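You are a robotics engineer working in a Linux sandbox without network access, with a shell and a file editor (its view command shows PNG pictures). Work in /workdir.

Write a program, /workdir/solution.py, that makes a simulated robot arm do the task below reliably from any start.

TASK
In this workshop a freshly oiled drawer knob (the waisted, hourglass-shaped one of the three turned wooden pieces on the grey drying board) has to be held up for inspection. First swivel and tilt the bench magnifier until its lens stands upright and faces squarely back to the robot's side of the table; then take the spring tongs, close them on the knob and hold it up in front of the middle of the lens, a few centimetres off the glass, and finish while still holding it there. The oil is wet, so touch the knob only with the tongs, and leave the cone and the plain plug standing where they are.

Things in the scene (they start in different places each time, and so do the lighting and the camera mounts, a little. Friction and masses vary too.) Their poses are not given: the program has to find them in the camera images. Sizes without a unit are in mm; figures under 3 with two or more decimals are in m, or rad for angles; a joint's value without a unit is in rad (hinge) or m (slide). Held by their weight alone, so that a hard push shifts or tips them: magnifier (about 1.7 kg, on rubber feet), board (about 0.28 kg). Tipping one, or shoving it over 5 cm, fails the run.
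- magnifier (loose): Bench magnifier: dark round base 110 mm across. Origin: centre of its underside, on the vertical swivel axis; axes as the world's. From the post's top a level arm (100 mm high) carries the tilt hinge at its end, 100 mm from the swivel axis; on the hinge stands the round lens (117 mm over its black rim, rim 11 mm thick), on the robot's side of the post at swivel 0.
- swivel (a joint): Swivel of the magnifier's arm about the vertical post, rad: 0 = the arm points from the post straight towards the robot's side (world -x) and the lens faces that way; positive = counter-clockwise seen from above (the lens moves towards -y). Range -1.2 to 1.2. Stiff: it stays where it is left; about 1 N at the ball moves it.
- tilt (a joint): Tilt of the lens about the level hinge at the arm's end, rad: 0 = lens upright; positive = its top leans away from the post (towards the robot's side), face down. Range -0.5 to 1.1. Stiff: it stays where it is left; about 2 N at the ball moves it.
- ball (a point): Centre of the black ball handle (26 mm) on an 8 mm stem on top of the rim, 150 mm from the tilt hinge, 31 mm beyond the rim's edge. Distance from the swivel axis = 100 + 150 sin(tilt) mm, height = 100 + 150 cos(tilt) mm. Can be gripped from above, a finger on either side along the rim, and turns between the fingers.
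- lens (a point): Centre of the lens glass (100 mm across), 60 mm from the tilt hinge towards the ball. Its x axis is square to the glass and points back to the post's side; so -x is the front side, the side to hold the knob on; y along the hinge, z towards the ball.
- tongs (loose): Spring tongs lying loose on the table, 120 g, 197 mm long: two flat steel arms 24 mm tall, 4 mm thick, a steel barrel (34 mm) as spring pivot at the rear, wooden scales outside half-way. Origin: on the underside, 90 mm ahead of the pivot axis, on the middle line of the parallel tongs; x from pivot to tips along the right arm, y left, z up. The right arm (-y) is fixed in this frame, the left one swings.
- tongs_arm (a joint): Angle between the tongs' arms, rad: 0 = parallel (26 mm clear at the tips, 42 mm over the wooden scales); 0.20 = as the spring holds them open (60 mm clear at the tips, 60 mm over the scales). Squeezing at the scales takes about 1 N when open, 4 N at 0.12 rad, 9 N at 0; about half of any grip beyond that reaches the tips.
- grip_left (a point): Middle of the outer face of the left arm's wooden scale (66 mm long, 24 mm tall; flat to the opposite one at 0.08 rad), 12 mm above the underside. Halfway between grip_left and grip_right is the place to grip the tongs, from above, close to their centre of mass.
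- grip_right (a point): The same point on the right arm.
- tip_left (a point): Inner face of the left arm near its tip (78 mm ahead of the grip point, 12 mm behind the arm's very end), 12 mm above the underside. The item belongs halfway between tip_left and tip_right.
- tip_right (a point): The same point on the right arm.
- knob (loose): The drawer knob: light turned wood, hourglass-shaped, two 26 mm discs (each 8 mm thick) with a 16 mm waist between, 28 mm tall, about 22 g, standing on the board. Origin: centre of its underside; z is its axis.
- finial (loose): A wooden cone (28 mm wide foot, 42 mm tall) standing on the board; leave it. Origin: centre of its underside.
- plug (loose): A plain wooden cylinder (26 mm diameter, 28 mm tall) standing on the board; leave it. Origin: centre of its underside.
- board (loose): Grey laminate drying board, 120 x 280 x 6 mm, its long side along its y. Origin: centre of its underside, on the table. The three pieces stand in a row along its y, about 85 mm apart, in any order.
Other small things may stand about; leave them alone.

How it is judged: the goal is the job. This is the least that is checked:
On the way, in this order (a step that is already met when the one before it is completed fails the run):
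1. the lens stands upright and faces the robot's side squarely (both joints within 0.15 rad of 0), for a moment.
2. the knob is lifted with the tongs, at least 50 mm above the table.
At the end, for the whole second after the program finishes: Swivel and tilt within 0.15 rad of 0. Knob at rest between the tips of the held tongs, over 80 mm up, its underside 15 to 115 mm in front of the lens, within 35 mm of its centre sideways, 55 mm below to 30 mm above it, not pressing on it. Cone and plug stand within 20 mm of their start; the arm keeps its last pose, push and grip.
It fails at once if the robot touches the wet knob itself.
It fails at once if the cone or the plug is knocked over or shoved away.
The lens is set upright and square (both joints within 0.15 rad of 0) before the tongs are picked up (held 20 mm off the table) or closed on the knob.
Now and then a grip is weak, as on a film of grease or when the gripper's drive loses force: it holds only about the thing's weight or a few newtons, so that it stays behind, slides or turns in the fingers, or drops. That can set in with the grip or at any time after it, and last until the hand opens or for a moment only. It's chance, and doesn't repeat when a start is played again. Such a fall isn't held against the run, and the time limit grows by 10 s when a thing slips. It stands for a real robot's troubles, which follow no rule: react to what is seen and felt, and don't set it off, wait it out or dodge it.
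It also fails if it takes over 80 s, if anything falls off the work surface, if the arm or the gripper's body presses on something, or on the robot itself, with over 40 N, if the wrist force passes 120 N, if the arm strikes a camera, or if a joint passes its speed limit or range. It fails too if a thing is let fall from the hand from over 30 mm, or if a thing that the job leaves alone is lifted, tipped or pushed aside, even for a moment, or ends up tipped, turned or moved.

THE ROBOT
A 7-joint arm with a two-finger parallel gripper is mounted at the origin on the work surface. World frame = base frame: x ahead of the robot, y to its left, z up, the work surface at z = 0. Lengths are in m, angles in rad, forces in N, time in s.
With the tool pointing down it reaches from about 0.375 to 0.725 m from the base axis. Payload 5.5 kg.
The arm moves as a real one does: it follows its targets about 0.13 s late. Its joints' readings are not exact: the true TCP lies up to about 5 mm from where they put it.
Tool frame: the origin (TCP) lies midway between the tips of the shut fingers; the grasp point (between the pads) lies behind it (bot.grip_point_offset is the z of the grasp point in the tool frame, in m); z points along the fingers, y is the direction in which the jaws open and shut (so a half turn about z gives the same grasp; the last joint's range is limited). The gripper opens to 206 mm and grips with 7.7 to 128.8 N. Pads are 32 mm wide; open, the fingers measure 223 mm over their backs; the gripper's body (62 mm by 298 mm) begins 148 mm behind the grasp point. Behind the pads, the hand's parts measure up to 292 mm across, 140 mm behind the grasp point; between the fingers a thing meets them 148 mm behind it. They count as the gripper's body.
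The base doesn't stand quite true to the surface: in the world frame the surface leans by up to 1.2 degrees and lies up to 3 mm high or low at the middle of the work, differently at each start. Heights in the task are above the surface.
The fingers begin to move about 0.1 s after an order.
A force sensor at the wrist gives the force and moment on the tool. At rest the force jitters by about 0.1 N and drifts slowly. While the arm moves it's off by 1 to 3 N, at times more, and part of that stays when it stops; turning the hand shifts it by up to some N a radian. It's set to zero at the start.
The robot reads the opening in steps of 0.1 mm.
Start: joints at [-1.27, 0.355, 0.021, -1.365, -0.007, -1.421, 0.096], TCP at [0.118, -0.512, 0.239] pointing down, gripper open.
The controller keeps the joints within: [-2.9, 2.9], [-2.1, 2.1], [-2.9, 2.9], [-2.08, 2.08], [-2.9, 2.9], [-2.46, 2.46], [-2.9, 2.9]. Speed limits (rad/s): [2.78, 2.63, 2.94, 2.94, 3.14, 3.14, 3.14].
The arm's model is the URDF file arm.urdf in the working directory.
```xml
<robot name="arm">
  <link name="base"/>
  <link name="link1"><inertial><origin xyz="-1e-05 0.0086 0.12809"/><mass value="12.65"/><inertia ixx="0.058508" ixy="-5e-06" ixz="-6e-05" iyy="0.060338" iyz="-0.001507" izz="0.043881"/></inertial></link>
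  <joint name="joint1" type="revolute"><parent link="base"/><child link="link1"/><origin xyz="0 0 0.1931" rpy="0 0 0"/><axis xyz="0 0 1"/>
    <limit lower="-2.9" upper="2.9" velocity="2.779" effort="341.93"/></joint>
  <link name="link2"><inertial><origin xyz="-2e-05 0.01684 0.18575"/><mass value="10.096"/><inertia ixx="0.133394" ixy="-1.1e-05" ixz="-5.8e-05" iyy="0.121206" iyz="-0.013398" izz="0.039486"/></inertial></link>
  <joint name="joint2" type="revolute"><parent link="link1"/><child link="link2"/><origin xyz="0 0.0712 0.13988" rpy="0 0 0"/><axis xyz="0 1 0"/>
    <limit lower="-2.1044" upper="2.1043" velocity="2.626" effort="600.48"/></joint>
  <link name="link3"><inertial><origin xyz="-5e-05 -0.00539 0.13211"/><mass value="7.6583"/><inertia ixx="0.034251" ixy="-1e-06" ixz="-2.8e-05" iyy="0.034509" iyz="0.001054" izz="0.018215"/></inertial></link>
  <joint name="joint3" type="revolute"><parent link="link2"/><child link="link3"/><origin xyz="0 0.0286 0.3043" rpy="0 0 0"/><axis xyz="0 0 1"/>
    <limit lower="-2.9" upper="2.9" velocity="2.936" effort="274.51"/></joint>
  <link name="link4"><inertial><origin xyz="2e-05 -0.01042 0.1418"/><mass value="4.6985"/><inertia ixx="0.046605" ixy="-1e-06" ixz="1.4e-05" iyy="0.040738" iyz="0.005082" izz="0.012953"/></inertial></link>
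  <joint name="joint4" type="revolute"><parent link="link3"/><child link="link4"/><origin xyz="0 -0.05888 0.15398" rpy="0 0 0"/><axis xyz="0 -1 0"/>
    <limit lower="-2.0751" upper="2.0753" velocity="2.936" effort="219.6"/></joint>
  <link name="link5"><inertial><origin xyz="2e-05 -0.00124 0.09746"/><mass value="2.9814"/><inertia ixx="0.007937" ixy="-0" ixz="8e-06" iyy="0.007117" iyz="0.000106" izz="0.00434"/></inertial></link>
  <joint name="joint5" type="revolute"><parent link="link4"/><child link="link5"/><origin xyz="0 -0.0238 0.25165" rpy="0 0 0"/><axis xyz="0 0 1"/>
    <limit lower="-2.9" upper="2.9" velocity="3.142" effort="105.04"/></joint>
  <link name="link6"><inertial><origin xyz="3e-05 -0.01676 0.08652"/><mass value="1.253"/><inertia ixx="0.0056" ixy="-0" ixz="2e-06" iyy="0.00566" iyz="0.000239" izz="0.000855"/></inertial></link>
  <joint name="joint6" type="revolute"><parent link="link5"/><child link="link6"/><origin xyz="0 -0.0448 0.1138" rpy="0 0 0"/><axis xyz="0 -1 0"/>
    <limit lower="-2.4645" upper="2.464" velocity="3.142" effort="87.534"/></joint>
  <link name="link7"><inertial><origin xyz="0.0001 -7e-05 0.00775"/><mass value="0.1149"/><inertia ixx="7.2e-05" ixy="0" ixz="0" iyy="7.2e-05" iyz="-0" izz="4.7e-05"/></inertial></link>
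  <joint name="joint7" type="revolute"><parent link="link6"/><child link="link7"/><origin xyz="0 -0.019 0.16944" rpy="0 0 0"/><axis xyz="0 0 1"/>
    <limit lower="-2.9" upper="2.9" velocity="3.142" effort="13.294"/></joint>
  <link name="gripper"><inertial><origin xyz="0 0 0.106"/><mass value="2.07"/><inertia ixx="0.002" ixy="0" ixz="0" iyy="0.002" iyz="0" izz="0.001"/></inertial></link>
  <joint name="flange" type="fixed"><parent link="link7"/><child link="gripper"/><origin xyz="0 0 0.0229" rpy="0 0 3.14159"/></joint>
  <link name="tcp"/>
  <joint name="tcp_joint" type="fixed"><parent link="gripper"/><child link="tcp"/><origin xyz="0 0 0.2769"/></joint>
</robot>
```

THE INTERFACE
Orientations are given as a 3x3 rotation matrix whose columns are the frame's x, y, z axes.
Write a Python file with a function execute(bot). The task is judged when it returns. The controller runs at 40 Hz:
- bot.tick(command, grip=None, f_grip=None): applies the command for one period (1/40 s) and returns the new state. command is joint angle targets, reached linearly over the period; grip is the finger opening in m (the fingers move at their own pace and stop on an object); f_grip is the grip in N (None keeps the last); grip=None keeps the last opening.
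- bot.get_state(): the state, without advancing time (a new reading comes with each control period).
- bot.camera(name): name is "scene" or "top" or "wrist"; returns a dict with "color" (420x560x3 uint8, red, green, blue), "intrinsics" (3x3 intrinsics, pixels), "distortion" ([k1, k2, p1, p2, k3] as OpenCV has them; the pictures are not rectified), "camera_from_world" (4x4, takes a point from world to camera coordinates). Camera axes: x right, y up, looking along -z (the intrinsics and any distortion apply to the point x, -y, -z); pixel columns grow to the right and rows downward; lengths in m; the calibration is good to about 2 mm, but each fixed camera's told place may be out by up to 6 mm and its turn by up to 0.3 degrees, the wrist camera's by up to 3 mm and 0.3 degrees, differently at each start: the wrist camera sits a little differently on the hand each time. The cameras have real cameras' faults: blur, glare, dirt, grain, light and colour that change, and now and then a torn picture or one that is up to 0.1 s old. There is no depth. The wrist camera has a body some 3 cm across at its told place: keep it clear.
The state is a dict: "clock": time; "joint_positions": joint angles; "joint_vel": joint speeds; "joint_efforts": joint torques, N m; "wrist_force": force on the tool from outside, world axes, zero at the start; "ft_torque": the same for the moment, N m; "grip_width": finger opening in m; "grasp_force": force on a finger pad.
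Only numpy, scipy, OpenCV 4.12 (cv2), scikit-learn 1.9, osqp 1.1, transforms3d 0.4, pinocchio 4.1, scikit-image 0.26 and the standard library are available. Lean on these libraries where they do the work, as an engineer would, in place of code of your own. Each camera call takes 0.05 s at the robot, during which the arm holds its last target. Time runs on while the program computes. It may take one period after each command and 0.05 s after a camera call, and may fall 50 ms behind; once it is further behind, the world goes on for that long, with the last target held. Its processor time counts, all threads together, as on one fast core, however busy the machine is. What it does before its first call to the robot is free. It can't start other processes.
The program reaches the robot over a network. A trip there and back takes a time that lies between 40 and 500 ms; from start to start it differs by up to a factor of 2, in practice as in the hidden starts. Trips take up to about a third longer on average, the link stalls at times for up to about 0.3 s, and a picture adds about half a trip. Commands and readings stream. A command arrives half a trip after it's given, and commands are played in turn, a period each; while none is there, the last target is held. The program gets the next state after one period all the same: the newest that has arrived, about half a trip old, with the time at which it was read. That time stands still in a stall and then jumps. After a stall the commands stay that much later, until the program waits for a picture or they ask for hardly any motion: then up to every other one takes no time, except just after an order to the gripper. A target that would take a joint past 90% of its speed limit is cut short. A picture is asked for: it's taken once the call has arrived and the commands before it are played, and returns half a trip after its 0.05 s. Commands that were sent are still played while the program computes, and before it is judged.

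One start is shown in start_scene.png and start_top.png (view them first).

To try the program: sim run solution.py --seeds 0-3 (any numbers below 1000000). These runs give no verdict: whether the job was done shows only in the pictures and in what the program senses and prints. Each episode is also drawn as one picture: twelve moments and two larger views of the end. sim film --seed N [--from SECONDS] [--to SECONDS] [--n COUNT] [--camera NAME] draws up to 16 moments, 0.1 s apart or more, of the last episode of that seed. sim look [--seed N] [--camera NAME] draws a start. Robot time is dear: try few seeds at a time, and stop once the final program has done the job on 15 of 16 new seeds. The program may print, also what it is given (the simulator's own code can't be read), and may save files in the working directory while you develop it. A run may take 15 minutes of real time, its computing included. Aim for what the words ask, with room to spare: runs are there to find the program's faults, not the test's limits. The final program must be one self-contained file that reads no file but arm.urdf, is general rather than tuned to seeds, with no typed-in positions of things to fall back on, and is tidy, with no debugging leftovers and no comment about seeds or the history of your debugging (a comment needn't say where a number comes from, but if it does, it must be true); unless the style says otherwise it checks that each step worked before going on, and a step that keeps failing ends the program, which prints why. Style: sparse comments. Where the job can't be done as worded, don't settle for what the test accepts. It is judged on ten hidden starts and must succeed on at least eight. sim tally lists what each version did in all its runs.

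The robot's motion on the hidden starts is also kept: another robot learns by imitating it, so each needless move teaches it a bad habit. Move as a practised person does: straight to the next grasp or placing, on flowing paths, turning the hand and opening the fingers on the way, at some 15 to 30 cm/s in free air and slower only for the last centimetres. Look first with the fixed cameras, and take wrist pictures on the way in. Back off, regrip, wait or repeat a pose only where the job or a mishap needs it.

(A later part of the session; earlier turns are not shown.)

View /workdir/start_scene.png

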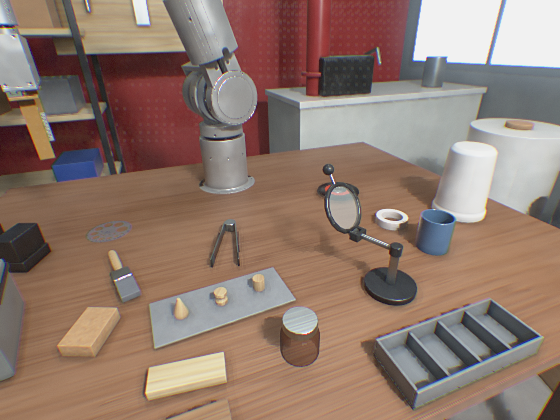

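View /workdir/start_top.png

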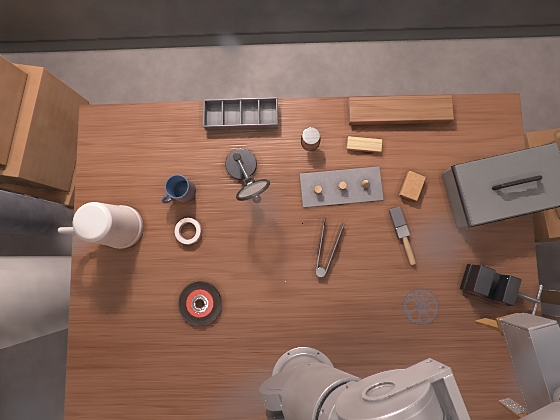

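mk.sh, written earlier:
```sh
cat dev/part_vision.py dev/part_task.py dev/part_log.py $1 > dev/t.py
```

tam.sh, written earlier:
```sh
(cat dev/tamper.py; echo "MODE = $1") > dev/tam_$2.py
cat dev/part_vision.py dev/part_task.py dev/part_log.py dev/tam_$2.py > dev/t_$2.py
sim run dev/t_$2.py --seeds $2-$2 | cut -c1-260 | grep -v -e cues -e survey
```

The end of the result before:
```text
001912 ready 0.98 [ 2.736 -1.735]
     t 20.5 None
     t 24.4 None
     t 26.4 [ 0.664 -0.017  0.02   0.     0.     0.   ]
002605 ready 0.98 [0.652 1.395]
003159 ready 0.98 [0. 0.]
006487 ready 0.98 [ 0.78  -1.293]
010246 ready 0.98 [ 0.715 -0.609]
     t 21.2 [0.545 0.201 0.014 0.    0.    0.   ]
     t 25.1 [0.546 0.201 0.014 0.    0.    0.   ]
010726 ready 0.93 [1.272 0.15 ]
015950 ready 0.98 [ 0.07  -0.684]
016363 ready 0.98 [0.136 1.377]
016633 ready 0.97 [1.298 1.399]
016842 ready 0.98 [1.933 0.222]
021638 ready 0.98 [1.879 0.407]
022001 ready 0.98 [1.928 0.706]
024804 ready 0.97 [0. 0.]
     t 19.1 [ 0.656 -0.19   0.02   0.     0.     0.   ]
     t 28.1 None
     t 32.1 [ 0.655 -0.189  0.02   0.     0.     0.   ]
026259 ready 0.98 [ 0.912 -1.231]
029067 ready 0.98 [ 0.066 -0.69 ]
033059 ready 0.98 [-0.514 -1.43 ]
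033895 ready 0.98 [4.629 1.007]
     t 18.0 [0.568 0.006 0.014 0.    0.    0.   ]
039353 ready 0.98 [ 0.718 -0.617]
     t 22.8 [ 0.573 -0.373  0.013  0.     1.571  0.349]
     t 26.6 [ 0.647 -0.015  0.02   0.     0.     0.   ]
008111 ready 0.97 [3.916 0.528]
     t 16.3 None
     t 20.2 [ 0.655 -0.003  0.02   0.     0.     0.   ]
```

```bash
cd /workdir; cat dev/part_vision.py; cat dev/off8.py
```

```bash
cd /workdir; cat dev/part_task.py; cat dev/build.py dev/mk.sh dev/tam.sh
```

```text
"""Set the bench magnifier upright, then hold the oiled knob in front of it with the tongs."""
from collections import namedtuple
from copy import copy

import cv2
import numpy as np
import pinocchio as pin
from scipy.interpolate import BSpline
from scipy.ndimage import maximum_filter, uniform_filter1d

cv2.setNumThreads(1)

EX, EY, EZ = np.eye(3)
BOARD_TOP = 0.006
HINGE, BALL_REACH, LENS_REACH = 0.100, 0.150, 0.060
PIVOT_BACK, TIP_AHEAD, TONGS_HALF_HEIGHT, TONGS_OPEN = 0.090, 0.078, 0.012, 0.20
KNOB_RADIUS, KNOB_HALF_HEIGHT = 0.013, 0.014
KNOB_HALF_PROFILE = np.array([(0.007, 0.0), (KNOB_RADIUS, 0.007), (KNOB_RADIUS, KNOB_HALF_HEIGHT)])


class Failure(Exception):
    """A step that cannot be completed."""


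class Mishap(Exception):
    """A slip or a miss that calls for a fresh hold of the tongs."""


def pose(x=0.0, y=0.0, z=0.0, roll=0.0, pitch=0.0, yaw=0.0):
    T = np.eye(4)
    T[:3, :3] = pin.rpy.rpyToMatrix(float(roll), float(pitch), float(yaw))
    T[:3, 3] = x, y, z
    return T


def apply(T, points):
    return np.asarray(points) @ T[:3, :3].T + T[:3, 3]


def unit(v):
    return v / (np.linalg.norm(v, axis=-1, keepdims=True) + 1e-12)


def wrap(angle):
    return (angle + np.pi) % (2 * np.pi) - np.pi


def circle(n, u=EX, v=EY):
    """Radial and tangential unit vectors at n places round a circle."""
    a = (np.arange(n)[:, None] + 0.5) * 2 * np.pi / n
    return np.cos(a) * u + np.sin(a) * v, np.cos(a) * v - np.sin(a) * u


def lens_frame(x, y, swivel, tilt):
    """Origin on the tilt hinge, z towards the ball, -x the front of the lens."""
    return pose(x, y, HINGE, yaw=swivel) @ pose(-HINGE, pitch=-tilt)


# ---------------------------------------------------------------- pictures

class View:
    """An undistorted picture with the colour channels that make each thing stand out."""

    def __init__(self, name, shot, hand=None, opening=0.0):
        self.name, self.hand = name, hand
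        self.K = np.asarray(shot["intrinsics"], float)
        self.told = np.diag([1.0, -1, -1, 1]) @ shot["camera_from_world"]
        size = shot["color"].shape[1::-1]
        maps = cv2.initUndistortRectifyMap(self.K, np.asarray(shot["distortion"]), None, self.K, size, cv2.CV_32FC1)
        rgb = cv2.remap(shot["color"].astype(np.float32), *maps, cv2.INTER_LINEAR, borderMode=cv2.BORDER_REPLICATE)
        rgb = cv2.GaussianBlur(rgb, (0, 0), 0.6)
        self.valid = np.zeros(size[::-1], np.float32)
        self.valid[5:-5, 5:-5] = 1
        if name == "wrist":
            self._mask_hand(hand, opening)
        spots = np.stack(np.meshgrid(np.linspace(0.3, 0.8, 40), np.linspace(-0.4, 0.4, 60), [0.0]), -1)
        uv = self.project(apply(self.told, spots))
        table = np.median(sample(rgb, uv)[sample(self.valid, uv) > 0.99], axis=0) + 1
        r, g, b = cv2.split(rgb / table[0])
        pale = np.maximum(np.minimum(r - b, g - float(table[1] / table[0])), 0)
        blend = float((table[1] - table[2]) / (table[0] - table[2]))
        yellow = np.maximum(np.minimum(g - blend * r - (1 - blend) * b, 0.4 * (r - b)) / (g + 0.15), 0)
        self.channels = {"dark": -r,
                         "light": 0.8 * g + 0.2 * b,
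                         "grey": 0.7 * b + 0.3 * g - r * float((0.7 * table[2] + 0.3 * table[1]) / table[0]),
                         "steel": 0.8 * b - r,
                         "wood": r - b,
                         "pale": pale,
                         "knob": (np.minimum(pale, 0.25) + 4 * yellow) * self.valid}

    def _mask_hand(self, hand, opening):
        to_camera = self.told @ hand
        for side in (-1, 1):
            corners = [(x * half, side * (opening / 2 + y), z) for x in (-1, 1)
                       for half, thick, z in ((0.019, 0.012, 0.002), (0.022, 0.016, -0.15)) for y in (-0.002, thick)]
            hull = cv2.convexHull(self.project(apply(to_camera, corners)).astype(np.int32))
            cv2.fillConvexPoly(self.valid, hull, 0)
        self.valid[int(self.project(apply(to_camera, (0.031, 0, -0.15)))[1]):] = 0

    def project(self, p):
        return p[..., :2] / np.maximum(p[..., 2:], 1e-3) * self.K[[0, 1], [0, 1]] + self.K[:2, 2]


def sample(image, uv):
    flat = np.ascontiguousarray(uv.reshape(len(uv), -1, 2), np.float32)
    return cv2.remap(image, flat, None, cv2.INTER_LINEAR).reshape(uv.shape[:-1] + image.shape[2:])


# ---------------------------------------------------------------- outlines
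# A trace is a set of points on a step edge (`out` points off the thing) or on a stripe (`half` wide each way).
# Outlines are given in the part's own frame, as seen from `eye`.

Trace = namedtuple("Trace", "channel points along out half", defaults=(None, None))


def cylinder(channel, eye, radius, low, high, n):
    out, along = circle(n)
    z = np.where(out @ eye > radius, low, high)
    return Trace(channel, radius * out + z[:, None] * EZ, along, out)


def base_outline(eye, close):
    return [cylinder("steel", eye, 0.055, 0.002, 0.014, 32)]


def lens_outline(eye, close):
    out, along = circle(36, EY, EZ)
    rim = Trace("dark", 0.0535 * out + LENS_REACH * EZ, along, half=np.full(36, 0.0055))
    sight = unit(eye - BALL_REACH * EZ)
    u = unit(np.cross(sight, EY))
    out, along = circle(16, u, np.cross(sight, u))
    return [rim, Trace("dark", 0.013 * out + BALL_REACH * EZ, along, out)]


def board_outline(eye, close):
    traces = []
    for out, along, reach, length, n in ((EX, EY, 0.06, 0.13, 16), (EY, EX, 0.14, 0.05, 10)):
        for side in (-1, 1):
            points = side * reach * out + np.linspace(-length, length, n)[:, None] * along + BOARD_TOP * EZ
            traces.append(Trace("grey", points, np.tile(along, (n, 1)), np.tile(side * out, (n, 1))))
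    return traces


def spool_outline(eye, close):
    out = np.repeat(unit(np.cross(EZ, eye)) * [[1], [-1]], 2, axis=0)
    flanks = Trace("wood", KNOB_RADIUS * out + np.array([[-1], [1], [-1], [1]]) * 0.01 * EZ, np.tile(EZ, (4, 1)), out)
    return [cylinder("wood", eye, KNOB_RADIUS, -KNOB_HALF_HEIGHT, KNOB_HALF_HEIGHT, 16), flanks]


def cone_outline(eye, close):
    out, along = circle(16)
    foot = 0.014 * out - KNOB_HALF_HEIGHT * EZ
    seen = ((3 * out + EZ) * (eye - foot)).sum(axis=1) > 0
    return [Trace("wood", foot[seen], along[seen], out[seen])]


def arm_outline(side):
    """One arm of the tongs, in a frame on the pivot at half height."""
    def outline(eye, close):
        def stripe(channel, start, stop, n, z, half_height):
            points = np.linspace(start, stop, n)[:, None] * EX + (0, side * 0.015, z)
            across = np.abs(unit(np.cross(EX, points - eye)))
            return Trace(channel, points, np.tile(EX, (n, 1)), half=across @ (0, 0.002, half_height))

        if not close:
            return [stripe("steel", 0.03, 0.172, 16, 0, TONGS_HALF_HEIGHT),
                    Trace("steel", np.array([[0.18, side * 0.015, z] for z in (-0.009, -0.006)]),
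                          np.tile(EY, (2, 1)), np.tile(EX, (2, 1)))]
        end = np.array([[0.18, side * y, TONGS_HALF_HEIGHT] for y in (0.0125, 0.0135, 0.0145, 0.0155)])
        return [stripe("grey", 0.03, 0.155, 26, TONGS_HALF_HEIGHT, 0),
                Trace("dark", end, np.tile(EY, (4, 1)), np.tile(EX, (4, 1)))]
    return outline


def barrel_outline(eye, close):
    out, along = circle(16)
    return [Trace("grey", 0.017 * out + TONGS_HALF_HEIGHT * EZ, along, out)]


def tongs_part(side):
    return lambda p: pose(*p[:6]) @ pose(-PIVOT_BACK, yaw=side * p[6] / 2)


# Each thing is a list of rigid parts: (frame on the table from the thing's parameters, outline).
THINGS = {
    "magnifier": [(lambda p: pose(p[0], p[1]), base_outline), (lambda p: lens_frame(*p), lens_outline)],
    "board": [(lambda p: pose(p[0], p[1], yaw=p[2]), board_outline)],
    "tongs": [(tongs_part(1), arm_outline(1)), (tongs_part(-1), arm_outline(-1)), (tongs_part(0), barrel_outline)],
    "knob": [(lambda p: pose(*p), spool_outline)],
    "plug": [(lambda p: pose(*p), spool_outline)],
    "cone": [(lambda p: pose(*p), cone_outline)],
}

Edges = namedtuple("Edges", "view thing frame points normal offset found")


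# ---------------------------------------------------------------- estimation

class Scene:
    """Iterated Kalman estimate of the table plane, the cameras' errors and the things' poses on the table."""

    def __init__(self):
        sizes = {"table": 3, "top": 6, "scene": 6, "wrist": 6,
                 "magnifier": 4, "board": 3, "tongs": 7, "knob": 6, "plug": 3, "cone": 3}
        ends = np.cumsum(list(sizes.values()))
        self.index = {name: np.arange(end - n, end) for (name, n), end in zip(sizes.items(), ends)}
        self.x = np.zeros(ends[-1])
        self.P = np.eye(ends[-1])
        self.place("table", 0, (0.002, 0.012, 0.012))
        for camera in ("top", "scene", "wrist"):
            self.place(camera, 0, [0.003] * 6)
        self.to_arm = np.eye(4)

    def __getitem__(self, name):
        return self.x[self.index[name]]

    def fork(self):
        other = copy(self)
        other.x, other.P = self.x.copy(), self.P.copy()
        return other

    def place(self, name, values, spread):
        i = self.index[name]
        self.x[i] = values
        self.P[i, :] = self.P[:, i] = 0
        self.P[i, i] = np.square(spread) + 1e-10

    def loosen(self, name, spread):
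        i = self.index[name]
        self.P[i, i] += np.square(spread)

    @staticmethod
    def table_frame(p):
        return pose(0.55, 0, p[0], p[1], p[2]) @ pose(-0.55)

    def camera_from_table(self, view):
        return pose(*self[view.name]) @ view.told @ self.table_frame(self["table"])

    def pixels(self, view, points):
        return view.project(apply(self.camera_from_table(view), points))

    def fit(self, views, things, reach=8):
        """Align the things' outlines with the pictures; returns each thing's share of matched outline."""
        prior, information = self.x.copy(), np.linalg.inv(self.P)
        for slack, softness in ((reach, 2.0), (2, 1.0), (0, 0.6)):
            edges = [e for view in views for thing in things for e in self._match(view, thing, slack)]
            if not edges:
                return dict.fromkeys(things, 0.0)
            for step in range(3):
                H, gradient = information.copy(), information @ (prior - self.x)
                for e in edges:
                    miss, J, i = self._linearise(e)
                    weight = e.found / (1 + (miss / (softness * (3 - step))) ** 2) * min(1, 12 / len(miss)) / 0.5 ** 2
                    H[np.ix_(i, i)] += J.T @ (weight[:, None] * J)
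                    gradient[i] += J.T @ (weight * miss)
                self.x += np.linalg.solve(H, gradient)
        self.P = np.linalg.inv(H)
        for view in views:
            if view.name == "wrist":
                self.to_arm = np.linalg.inv(view.told) @ self.camera_from_table(view)
        self.edges = edges
        hits = {thing: [[]] for thing in things}
        for e in edges:
            hits[e.thing].append(e.found & (np.abs(self._linearise(e)[0]) < 1.0))
        return {thing: np.concatenate(h).sum() / max(np.concatenate(h).size, 12) for thing, h in hits.items()}

    def _match(self, view, thing, slack):
        """Search across the outline for the thing's edges, after the common shift that suits them best."""
        steps = np.arange(-slack * 1.5 - 3, slack * 1.5 + 3.1, 0.5)
        parts = []
        for frame, outline in THINGS[thing]:
            T = self.camera_from_table(view) @ frame(self[thing])
            traces = [t for t in outline(np.linalg.inv(T)[:3, 3], view.name == "wrist") if len(t.points)]
            part = [np.concatenate(c) for c in zip(*(self._responses(view, T, t, steps) for t in traces))]
            if len(part[0]) >= 4:
                parts.append((frame, *part))
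        if not parts:
            return []
        normals, responses = (np.concatenate([p[k] for p in parts]) for k in (3, 4))
        typical = max(np.median(responses.max(axis=1)), 0.02)
        shifts = np.mgrid[-slack:slack + 1, -slack:slack + 1].reshape(2, -1).T
        columns = np.rint((shifts @ normals.T - steps[0]) * 2).astype(int)
        votes = np.clip(responses, 0, typical)[np.arange(len(normals)), columns].mean(axis=1)
        shift = shifts[np.argmax(votes * (1 - 0.1 * (shifts ** 2).sum(axis=1) / (slack + 1) ** 2))]
        edges = []
        for frame, points, uv, normal, response in parts:
            nearness = np.exp(-0.5 * ((steps - (normal @ shift)[:, None]) / (3.0 if slack else 2.0)) ** 2)
            middle = response[:, 1:-1]
            peaks = np.where((middle >= response[:, :-2]) & (middle >= response[:, 2:]), middle * nearness[:, 1:-1], 0)
            k = peaks.argmax(axis=1) + 1
            a, b, c = (response[np.arange(len(k)), k + d] for d in (-1, 0, 1))
            step = steps[k] + 0.5 * np.clip(0.5 * (c - a) / np.maximum(2 * b - a - c, 1e-6), -1, 1)
            found = (peaks.max(axis=1) > 0) & (b > max(0.025, 0.2 * typical))
            edges.append(Edges(view, thing, frame, points, normal, (uv * normal).sum(axis=1) + step, found))
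        return edges

    @staticmethod
    def _responses(view, T, trace, steps):
        p = apply(T, trace.points)
        uv = view.project(p)
        along = unit(view.project(apply(T, trace.points + 0.001 * trace.along)) - uv)
        normal = along[:, ::-1] * (1, -1)
        across = uv[:, None, None] + steps[:, None, None] * normal[:, None, None]
        grid = across + [[-1], [0], [1]] * along[:, None, None]
        if trace.half is None:
            outward = ((view.project(apply(T, trace.points + 0.001 * trace.out)) - uv) * normal).sum(axis=1)
            sides = [(np.where(outward < 0, -1.0, 1.0), np.zeros(len(uv)))]
        else:
            half = np.maximum(trace.half * view.K[0, 0] / p[:, 2], 1.0)
            sides = [(np.full(len(uv), s), s * half) for s in (-1.0, 1.0)]
        image, drops = view.channels[trace.channel], []
        for sign, at in sides:
            inside, outside = (sample(image, grid + ((at + d * sign)[:, None] * normal)[:, None, None])
                               for d in (-1, 1))
            drops.append((inside - outside).mean(axis=2))
        response = 0.5 * (np.mean(drops, axis=0) + np.min(drops, axis=0))
        response *= sample(view.valid, grid[:, :, 1])
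        seen = sample(view.valid, uv[:, None])[:, 0] > 0.99
        return trace.points[seen], uv[seen], normal[seen], response[seen]

    def _linearise(self, e):
        def varied(function, p):
            return np.array([function(p)] + [function(p + 1e-5 * d) for d in np.eye(len(p))])

        camera = varied(lambda p: pose(*p), self[e.view.name]) @ e.view.told
        table, part = varied(self.table_frame, self["table"]), varied(e.frame, self[e.thing])
        chain = np.concatenate([camera @ table[0] @ part[0],
                                camera[0] @ table[1:] @ part[0],
                                camera[0] @ table[0] @ part[1:]])
        uv = e.view.project(e.points @ chain[:, :3, :3].transpose(0, 2, 1) + chain[:, None, :3, 3])
        offset = (uv * e.normal).sum(axis=2)
        index = np.concatenate([self.index[name] for name in (e.view.name, "table", e.thing)])
        return e.offset - offset[0], (offset[1:] - offset[0]).T / 1e-5, index


# ---------------------------------------------------------------- search

GOOD_MATCH, GOOD_LIKENESS = 0.5, 0.65
CELL = 0.004
WORK_AREA = np.stack(np.meshgrid(np.arange(0.24, 0.90, CELL), np.arange(-0.5, 0.5, CELL), indexing="ij"), -1)


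def on_work_area(height):
    return np.dstack([WORK_AREA, np.full(WORK_AREA.shape[:2], height)])


def plan_view(scene, view, channel, height):
    """The channel laid out on the work area at one height; what is hidden counts as bare table."""
    uv = scene.pixels(view, on_work_area(height))
    layer, seen = sample(view.channels[channel], uv), sample(view.valid, uv) > 0.99
    layer[~seen] = np.median(layer[seen][::7])
    return layer


def stencil(radius, yaw=0.0, cell=CELL):
    """Cell coordinates in a frame turned by yaw."""
    n = int(radius / cell)
    x, y = np.mgrid[-n:n + 1, -n:n + 1] * cell
    return x * np.cos(yaw) + y * np.sin(yaw), y * np.cos(yaw) - x * np.sin(yaw)


def contrast(layer, inside, outside):
    return cv2.filter2D(layer, -1, (inside / inside.sum() - outside / outside.sum()).astype(np.float32))


def best_cells(score, count):
    cells = np.argwhere(score == maximum_filter(score, 11))
    return [tuple(c) for c in cells[np.argsort(-score[tuple(cells.T)])[:count]]]


def search_lens(scene, views, x, y):
    """The swivel and tilt whose rim and ball fall on the darkest lines, with their score."""
    swivels, tilts = np.arange(-1.2, 1.21, 0.06), np.arange(-0.5, 1.11, 0.06)
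    ring = circle(16, EY, EZ)[0]
    parts = np.vstack([0.054 * ring + LENS_REACH * EZ, np.tile(BALL_REACH * EZ, (4, 1))])
    beside = np.vstack([0.070 * ring + LENS_REACH * EZ, 0.024 * circle(4)[0] + BALL_REACH * EZ])
    tilted = np.array([apply(lens_frame(0, 0, 0, tilt), np.vstack([parts, beside])) for tilt in tilts])
    points = np.array([apply(pose(x, y, yaw=swivel), tilted) for swivel in swivels])
    score = 0
    for view in views:
        on, off = np.split(scene.pixels(view, points), 2, axis=2)
        dark = view.channels["dark"]
        gain = sample(cv2.blur(cv2.dilate(dark, np.ones((3, 3), np.uint8)), (3, 3)), on) - sample(dark, off)
        score = score + (np.clip(gain, -0.3, 0.3) * sample(view.valid, on) * sample(view.valid, off)).mean(axis=2)
    i, k = np.unravel_index(score.argmax(), score.shape)
    return score[i, k], (swivels[i], tilts[k])


def search_magnifier(scene, views):
    r = np.hypot(*stencil(0.08))
    layer = sum(np.clip(plan_view(scene, v, "dark", 0.01), -0.9, -0.5) for v in views)
    score = contrast(layer, r < 0.052, (r > 0.06) & (r < 0.075))
    options = [(score[c], WORK_AREA[c], *search_lens(scene, views, *WORK_AREA[c])) for c in best_cells(score, 3)]
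    _, place, _, angles = max(options, key=lambda o: o[0] + 2 * o[2])
    fits = []
    for subset in [None] + [[view] for view in views]:
        trial = scene.fork()
        trial.place("magnifier", [*place, *(search_lens(scene, subset, *place)[1] if subset else angles)],
                    (0.01, 0.01, 0.1, 0.1))
        fits.append((trial.fit(views, ["magnifier"], 5)["magnifier"], trial["magnifier"]))
        if fits[-1][0] > 0.75:
            break
    scene.place("magnifier", max(fits, key=lambda f: f[0])[1], (0.01, 0.01, 0.1, 0.1))


def search_board(scene, views):
    layer = cv2.pyrDown(sum(np.clip(plan_view(scene, v, "grey", BOARD_TOP), 0.03, 0.2) for v in views))
    yaws, scores = np.arange(-np.pi / 2, np.pi / 2, 0.12), []
    for yaw in yaws:
        x, y = stencil(0.18, yaw, 2 * CELL)
        beyond = np.maximum(np.abs(x) - 0.06, np.abs(y) - 0.14)
        scores.append(contrast(layer, (beyond < 0) & (beyond > -0.03), (beyond > 0) & (beyond < 0.02)))
    k, i, j = np.unravel_index(np.argmax(scores), np.shape(scores))
    scene.place("board", [*WORK_AREA[2 * i, 2 * j], yaws[k]], (0.01, 0.01, 0.1))


def search_tongs(scene, views):
    """Lay the tongs where two steel stripes run out from a grey disc."""
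    lines, barrel = 0, 0
    r = np.hypot(*stencil(0.036))
    for view in views:
        steel = plan_view(scene, view, "steel", TONGS_HALF_HEIGHT)
        lines = lines + np.clip(cv2.morphologyEx(steel, cv2.MORPH_TOPHAT, np.ones((9, 9), np.uint8)), 0, 0.35)
        grey = np.clip(plan_view(scene, view, "grey", 2 * TONGS_HALF_HEIGHT), 0, 0.3)
        barrel = barrel + contrast(grey, r < 0.016, (r > 0.022) & (r < 0.034))
    peaks = np.array(best_cells(barrel, 25))
    cells = (peaks[:, None] + np.mgrid[-1:2, -1:2].reshape(2, -1).T * 1.5).reshape(-1, 2).astype(np.float32)
    yaws, scores = np.arange(-np.pi, np.pi, 0.06), []
    length = np.linspace(0.04, 0.17, 8)[:, None]
    for side in (-1, 1):
        heading = yaws[:, None, None] + side * TONGS_OPEN / 2
        along = np.concatenate([np.cos(heading), np.sin(heading)], axis=2)
        across = along[..., ::-1] * (-side, side)
        tracks = (np.float32((length * along + d * across) / CELL) for d in (0.015, -0.003, 0.035))
        on, inner, outer = (sample(lines, (cells[:, None, None] + track)[..., ::-1]) for track in tracks)
        scores.append((on - np.maximum(inner, outer)).mean(axis=2))
    score = np.minimum(*scores) + 0.3 * np.repeat(barrel[tuple(peaks.T)], 9)[:, None]
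    i, k = np.unravel_index(score.argmax(), score.shape)
    x, y = WORK_AREA[0, 0] + CELL * cells[i] + PIVOT_BACK * np.array([np.cos(yaws[k]), np.sin(yaws[k])])
    scene.place("tongs", (x, y, TONGS_HALF_HEIGHT, 0, 0, yaws[k], TONGS_OPEN), (0.01, 0.01, 0, 0, 0, 0.1, 0.002))


def search_pieces(scene, top, side):
    """Find the three pieces on the board and tell them apart from the side; False if they look too much alike."""
    x, y, yaw = scene["board"]
    local = apply(np.linalg.inv(pose(x, y, yaw=yaw)), on_work_area(0))
    r = np.hypot(*stencil(0.028))
    height = BOARD_TOP + KNOB_HALF_HEIGHT
    score = contrast(sum(plan_view(scene, v, "wood", height) for v in (top, side)), r < 0.013, r > 0.02)
    spots = []
    for slot in (-0.085, 0, 0.085):
        near = (np.abs(local[..., 0]) < 0.035) & (np.abs(local[..., 1] - slot) < 0.03)
        spots.append(np.append(WORK_AREA[np.unravel_index(np.where(near, score, -9).argmax(), score.shape)], height))
    names = ("cone", "plug", "knob")

    def assign(places):
        for name, place in zip(names, places):
            n = len(scene[name])
            scene.place(name, [*place, 0, 0, 0][:n], (0.004, 0.004, 0, 0, 0, 0)[:n])

    assign(sorted(spots, key=lambda spot: piece_cues(scene, side, spot)[0]))
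    scene.fit([top, side], names, 2)
    spots = np.array([scene[name][:3] for name in names])
    shoulders, band = np.transpose([piece_cues(scene, side, spot) for spot in spots])
    assign(spots if band[2] > band[1] else spots[[0, 2, 1]])
    print('cues', shoulders, band)
    return shoulders[0] < 0.75 * shoulders[1:].min() and band[1:].max() > 2 * band[1:].min() + 0.015


def piece_cues(scene, view, centre):
    """How much wood there is at the piece's shoulders, and how strongly a waist bands its front."""
    eye = np.linalg.inv(scene.camera_from_table(view))[:3, 3]
    front = unit((eye - centre) * (1, 1, 0))
    across = np.cross(EZ, front)
    shoulders = [centre + KNOB_HALF_HEIGHT * EZ + s * across - d * front for s in (-0.009, 0.009) for d in (0, 0.005)]
    wood = sample(view.channels["wood"], scene.pixels(view, np.array([shoulders]))).mean()
    a = np.linspace(-0.7, 0.7, 7)[:, None]
    rows = np.linspace(-0.014, 0.009, 24)[:, None, None] * EZ
    face = centre + KNOB_RADIUS * (np.cos(a) * front + np.sin(a) * across) + rows
    profile = sample(view.channels["light"], scene.pixels(view, face)).mean(axis=1)
    troughs = np.maximum(np.minimum.accumulate(profile), np.minimum.accumulate(profile[::-1])[::-1])
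    return wood, (profile - troughs).max() / profile.mean()


def match_knob(scene, view, spot, may_lie=True):
    """The standing or lying pose near a spot whose silhouette matches the picture, or None."""
    floor, channels = (BOARD_TOP, ("wood", "knob")) if on_board(scene, spot) else (0.0, ("knob",))
    poses = [(floor + KNOB_HALF_HEIGHT, 0, 0, 0)]
    if may_lie:
        poses += [(floor + KNOB_RADIUS, 0, np.pi / 2, yaw) for yaw in np.arange(0, np.pi, np.pi / 18)]
    ring, options = circle(20)[0], []
    for knob in (np.array([*spot, *p]) for p in poses):
        centre, *beside = scene.pixels(view, knob[:3] + 0.001 * np.array([0 * EX, EX, EY]))
        per_metre = np.transpose(beside - centre) / 0.001
        half, slack = (int(size * np.linalg.norm(per_metre[:, 0])) for size in (0.023, 0.016))
        silhouette = np.zeros((2 * half + 1,) * 2, np.uint8)
        # Only surfaces that face upwards show the wood's full colour.
        lit, sides = (ring[ring[:, 0] < -0.3], 255) if knob[4] else (ring, 90)
        for shade, sections in ((sides, KNOB_HALF_PROFILE * (1, -1)), (sides, KNOB_HALF_PROFILE),
                                (255, KNOB_HALF_PROFILE[-1:])):
            points = apply(pose(*knob), np.vstack([radius * lit + z * EZ for radius, z in sections]))
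            corners = np.rint((scene.pixels(view, points) - centre + half) * 16).astype(np.int32)
            cv2.fillConvexPoly(silhouette, cv2.convexHull(corners), shade, cv2.LINE_8, 4)
        silhouette = cv2.GaussianBlur(np.float32(silhouette), (0, 0), 1)
        for channel in channels:
            patch = cv2.getRectSubPix(view.channels[channel], (2 * (half + slack) + 1,) * 2, tuple(map(float, centre)))
            _, best, _, shift = cv2.minMaxLoc(cv2.matchTemplate(patch, silhouette, cv2.TM_CCOEFF_NORMED))
            options.append((best, np.r_[spot + np.linalg.solve(per_metre, np.subtract(shift, slack)), knob[2:]]))
    best, knob = max(options, key=lambda o: o[0])
    print('knob', best, knob)
    return knob if best > GOOD_LIKENESS else None


def search_knob(scene, view, clutter):
    """Look for a dropped or nudged knob: a small spot of light wood that is no other known thing."""
    cells = np.float32(np.moveaxis(np.indices(WORK_AREA.shape[:2]), 0, -1))
    ring = np.float32(0.028 / CELL * circle(12)[0][:, :2])

    def spots(channel):
        layer = cv2.blur(plan_view(scene, view, channel, 0.018), (4, 4))
        return layer - np.max([sample(layer, (cells + step)[..., ::-1]) for step in ring], axis=0)

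    score = np.maximum(spots("knob"), spots("wood") * on_board(scene, WORK_AREA))
    print('knob scores', [score[c] for c in best_cells(score, 4)])
    for cell in best_cells(score, 6):
        knob = match_knob(scene, view, WORK_AREA[cell]) if score[cell] > 0.1 else None
        if knob is not None and np.all(np.linalg.norm(clutter - knob[:2], axis=1) > 0.012) and all(
                np.linalg.norm(knob[:2] - scene[other][:2]) > 0.02 for other in ("cone", "plug")):
            return knob
    return None


def on_board(scene, point, margin=0.0):
    x, y, yaw = scene["board"]
    local = (np.asarray(point)[..., :2] - (x, y)) @ pose(yaw=yaw)[:2, :2]
    return np.all(np.abs(local) < np.add((0.06, 0.14), margin), axis=-1)


def search_clutter(scene, views):
    """Spots on the table, away from the job's own things, where both fixed cameras show something other than wood."""
    grey, pale = (np.minimum(*(plan_view(scene, v, channel, 0.01) for v in views)) for channel in ("grey", "pale"))
    points = WORK_AREA[::3, ::3][cv2.blur(np.maximum(grey, pale), (3, 3))[::3, ::3] > 0.13]
    x, y, _, _, _, yaw, _ = scene["tongs"]
    by_tongs = np.all(np.abs((points - (x, y)) @ pose(yaw=yaw)[:2, :2]) < (0.125, 0.05), axis=1)
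    by_magnifier = np.linalg.norm(points - scene["magnifier"][:2], axis=1) < 0.07
    return points[~(by_tongs | by_magnifier | on_board(scene, points, 0.015))]
import sys,pickle,glob,io,contextlib; sys.path.insert(0,'dev')
from part_vision import *
np.set_printoptions(precision=3,suppress=True,linewidth=200)
V=lambda c:View(c['name'],c,*c['args'])
for f in sorted(glob.glob('data/r_*')+glob.glob('data/old/r_*')):
    R=pickle.load(open(f,'rb')); S=R['shots']; sc=Scene(); vs=[V(c) for c in S[:2]]
    search_magnifier(sc,vs);search_board(sc,vs);search_tongs(sc,vs);sc.fit(vs,['magnifier','board','tongs'],4)
    with contextlib.redirect_stdout(io.StringIO()): search_pieces(sc,*vs)
    home=sc['knob']; first=True; cl=search_clutter(sc,vs)
    for c in S[2:]:
        if c['name']!='wrist': continue
        v=V(c); sc.loosen('wrist',[.001]*3+[.002]*3); sc.fit([v],['board'],12)
        z=v.hand[2,3]; t=c['state']['clock']; o=io.StringIO()
        with contextlib.redirect_stdout(o):
            if z<.06 and first: first=False; k=match_knob(sc,v,home[:2],False); msg='%s ready %s %s'%(f[-10:-4],o.getvalue()[5:9],(k-home)[:2]*1e3)
            elif not first and z>.14 and (c['state']['grip_width']>.046): r=search_knob(sc,v,cl); msg='     t %.1f %s'%(t,r)
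            else: msg=None
        if msg: print(msg)
```

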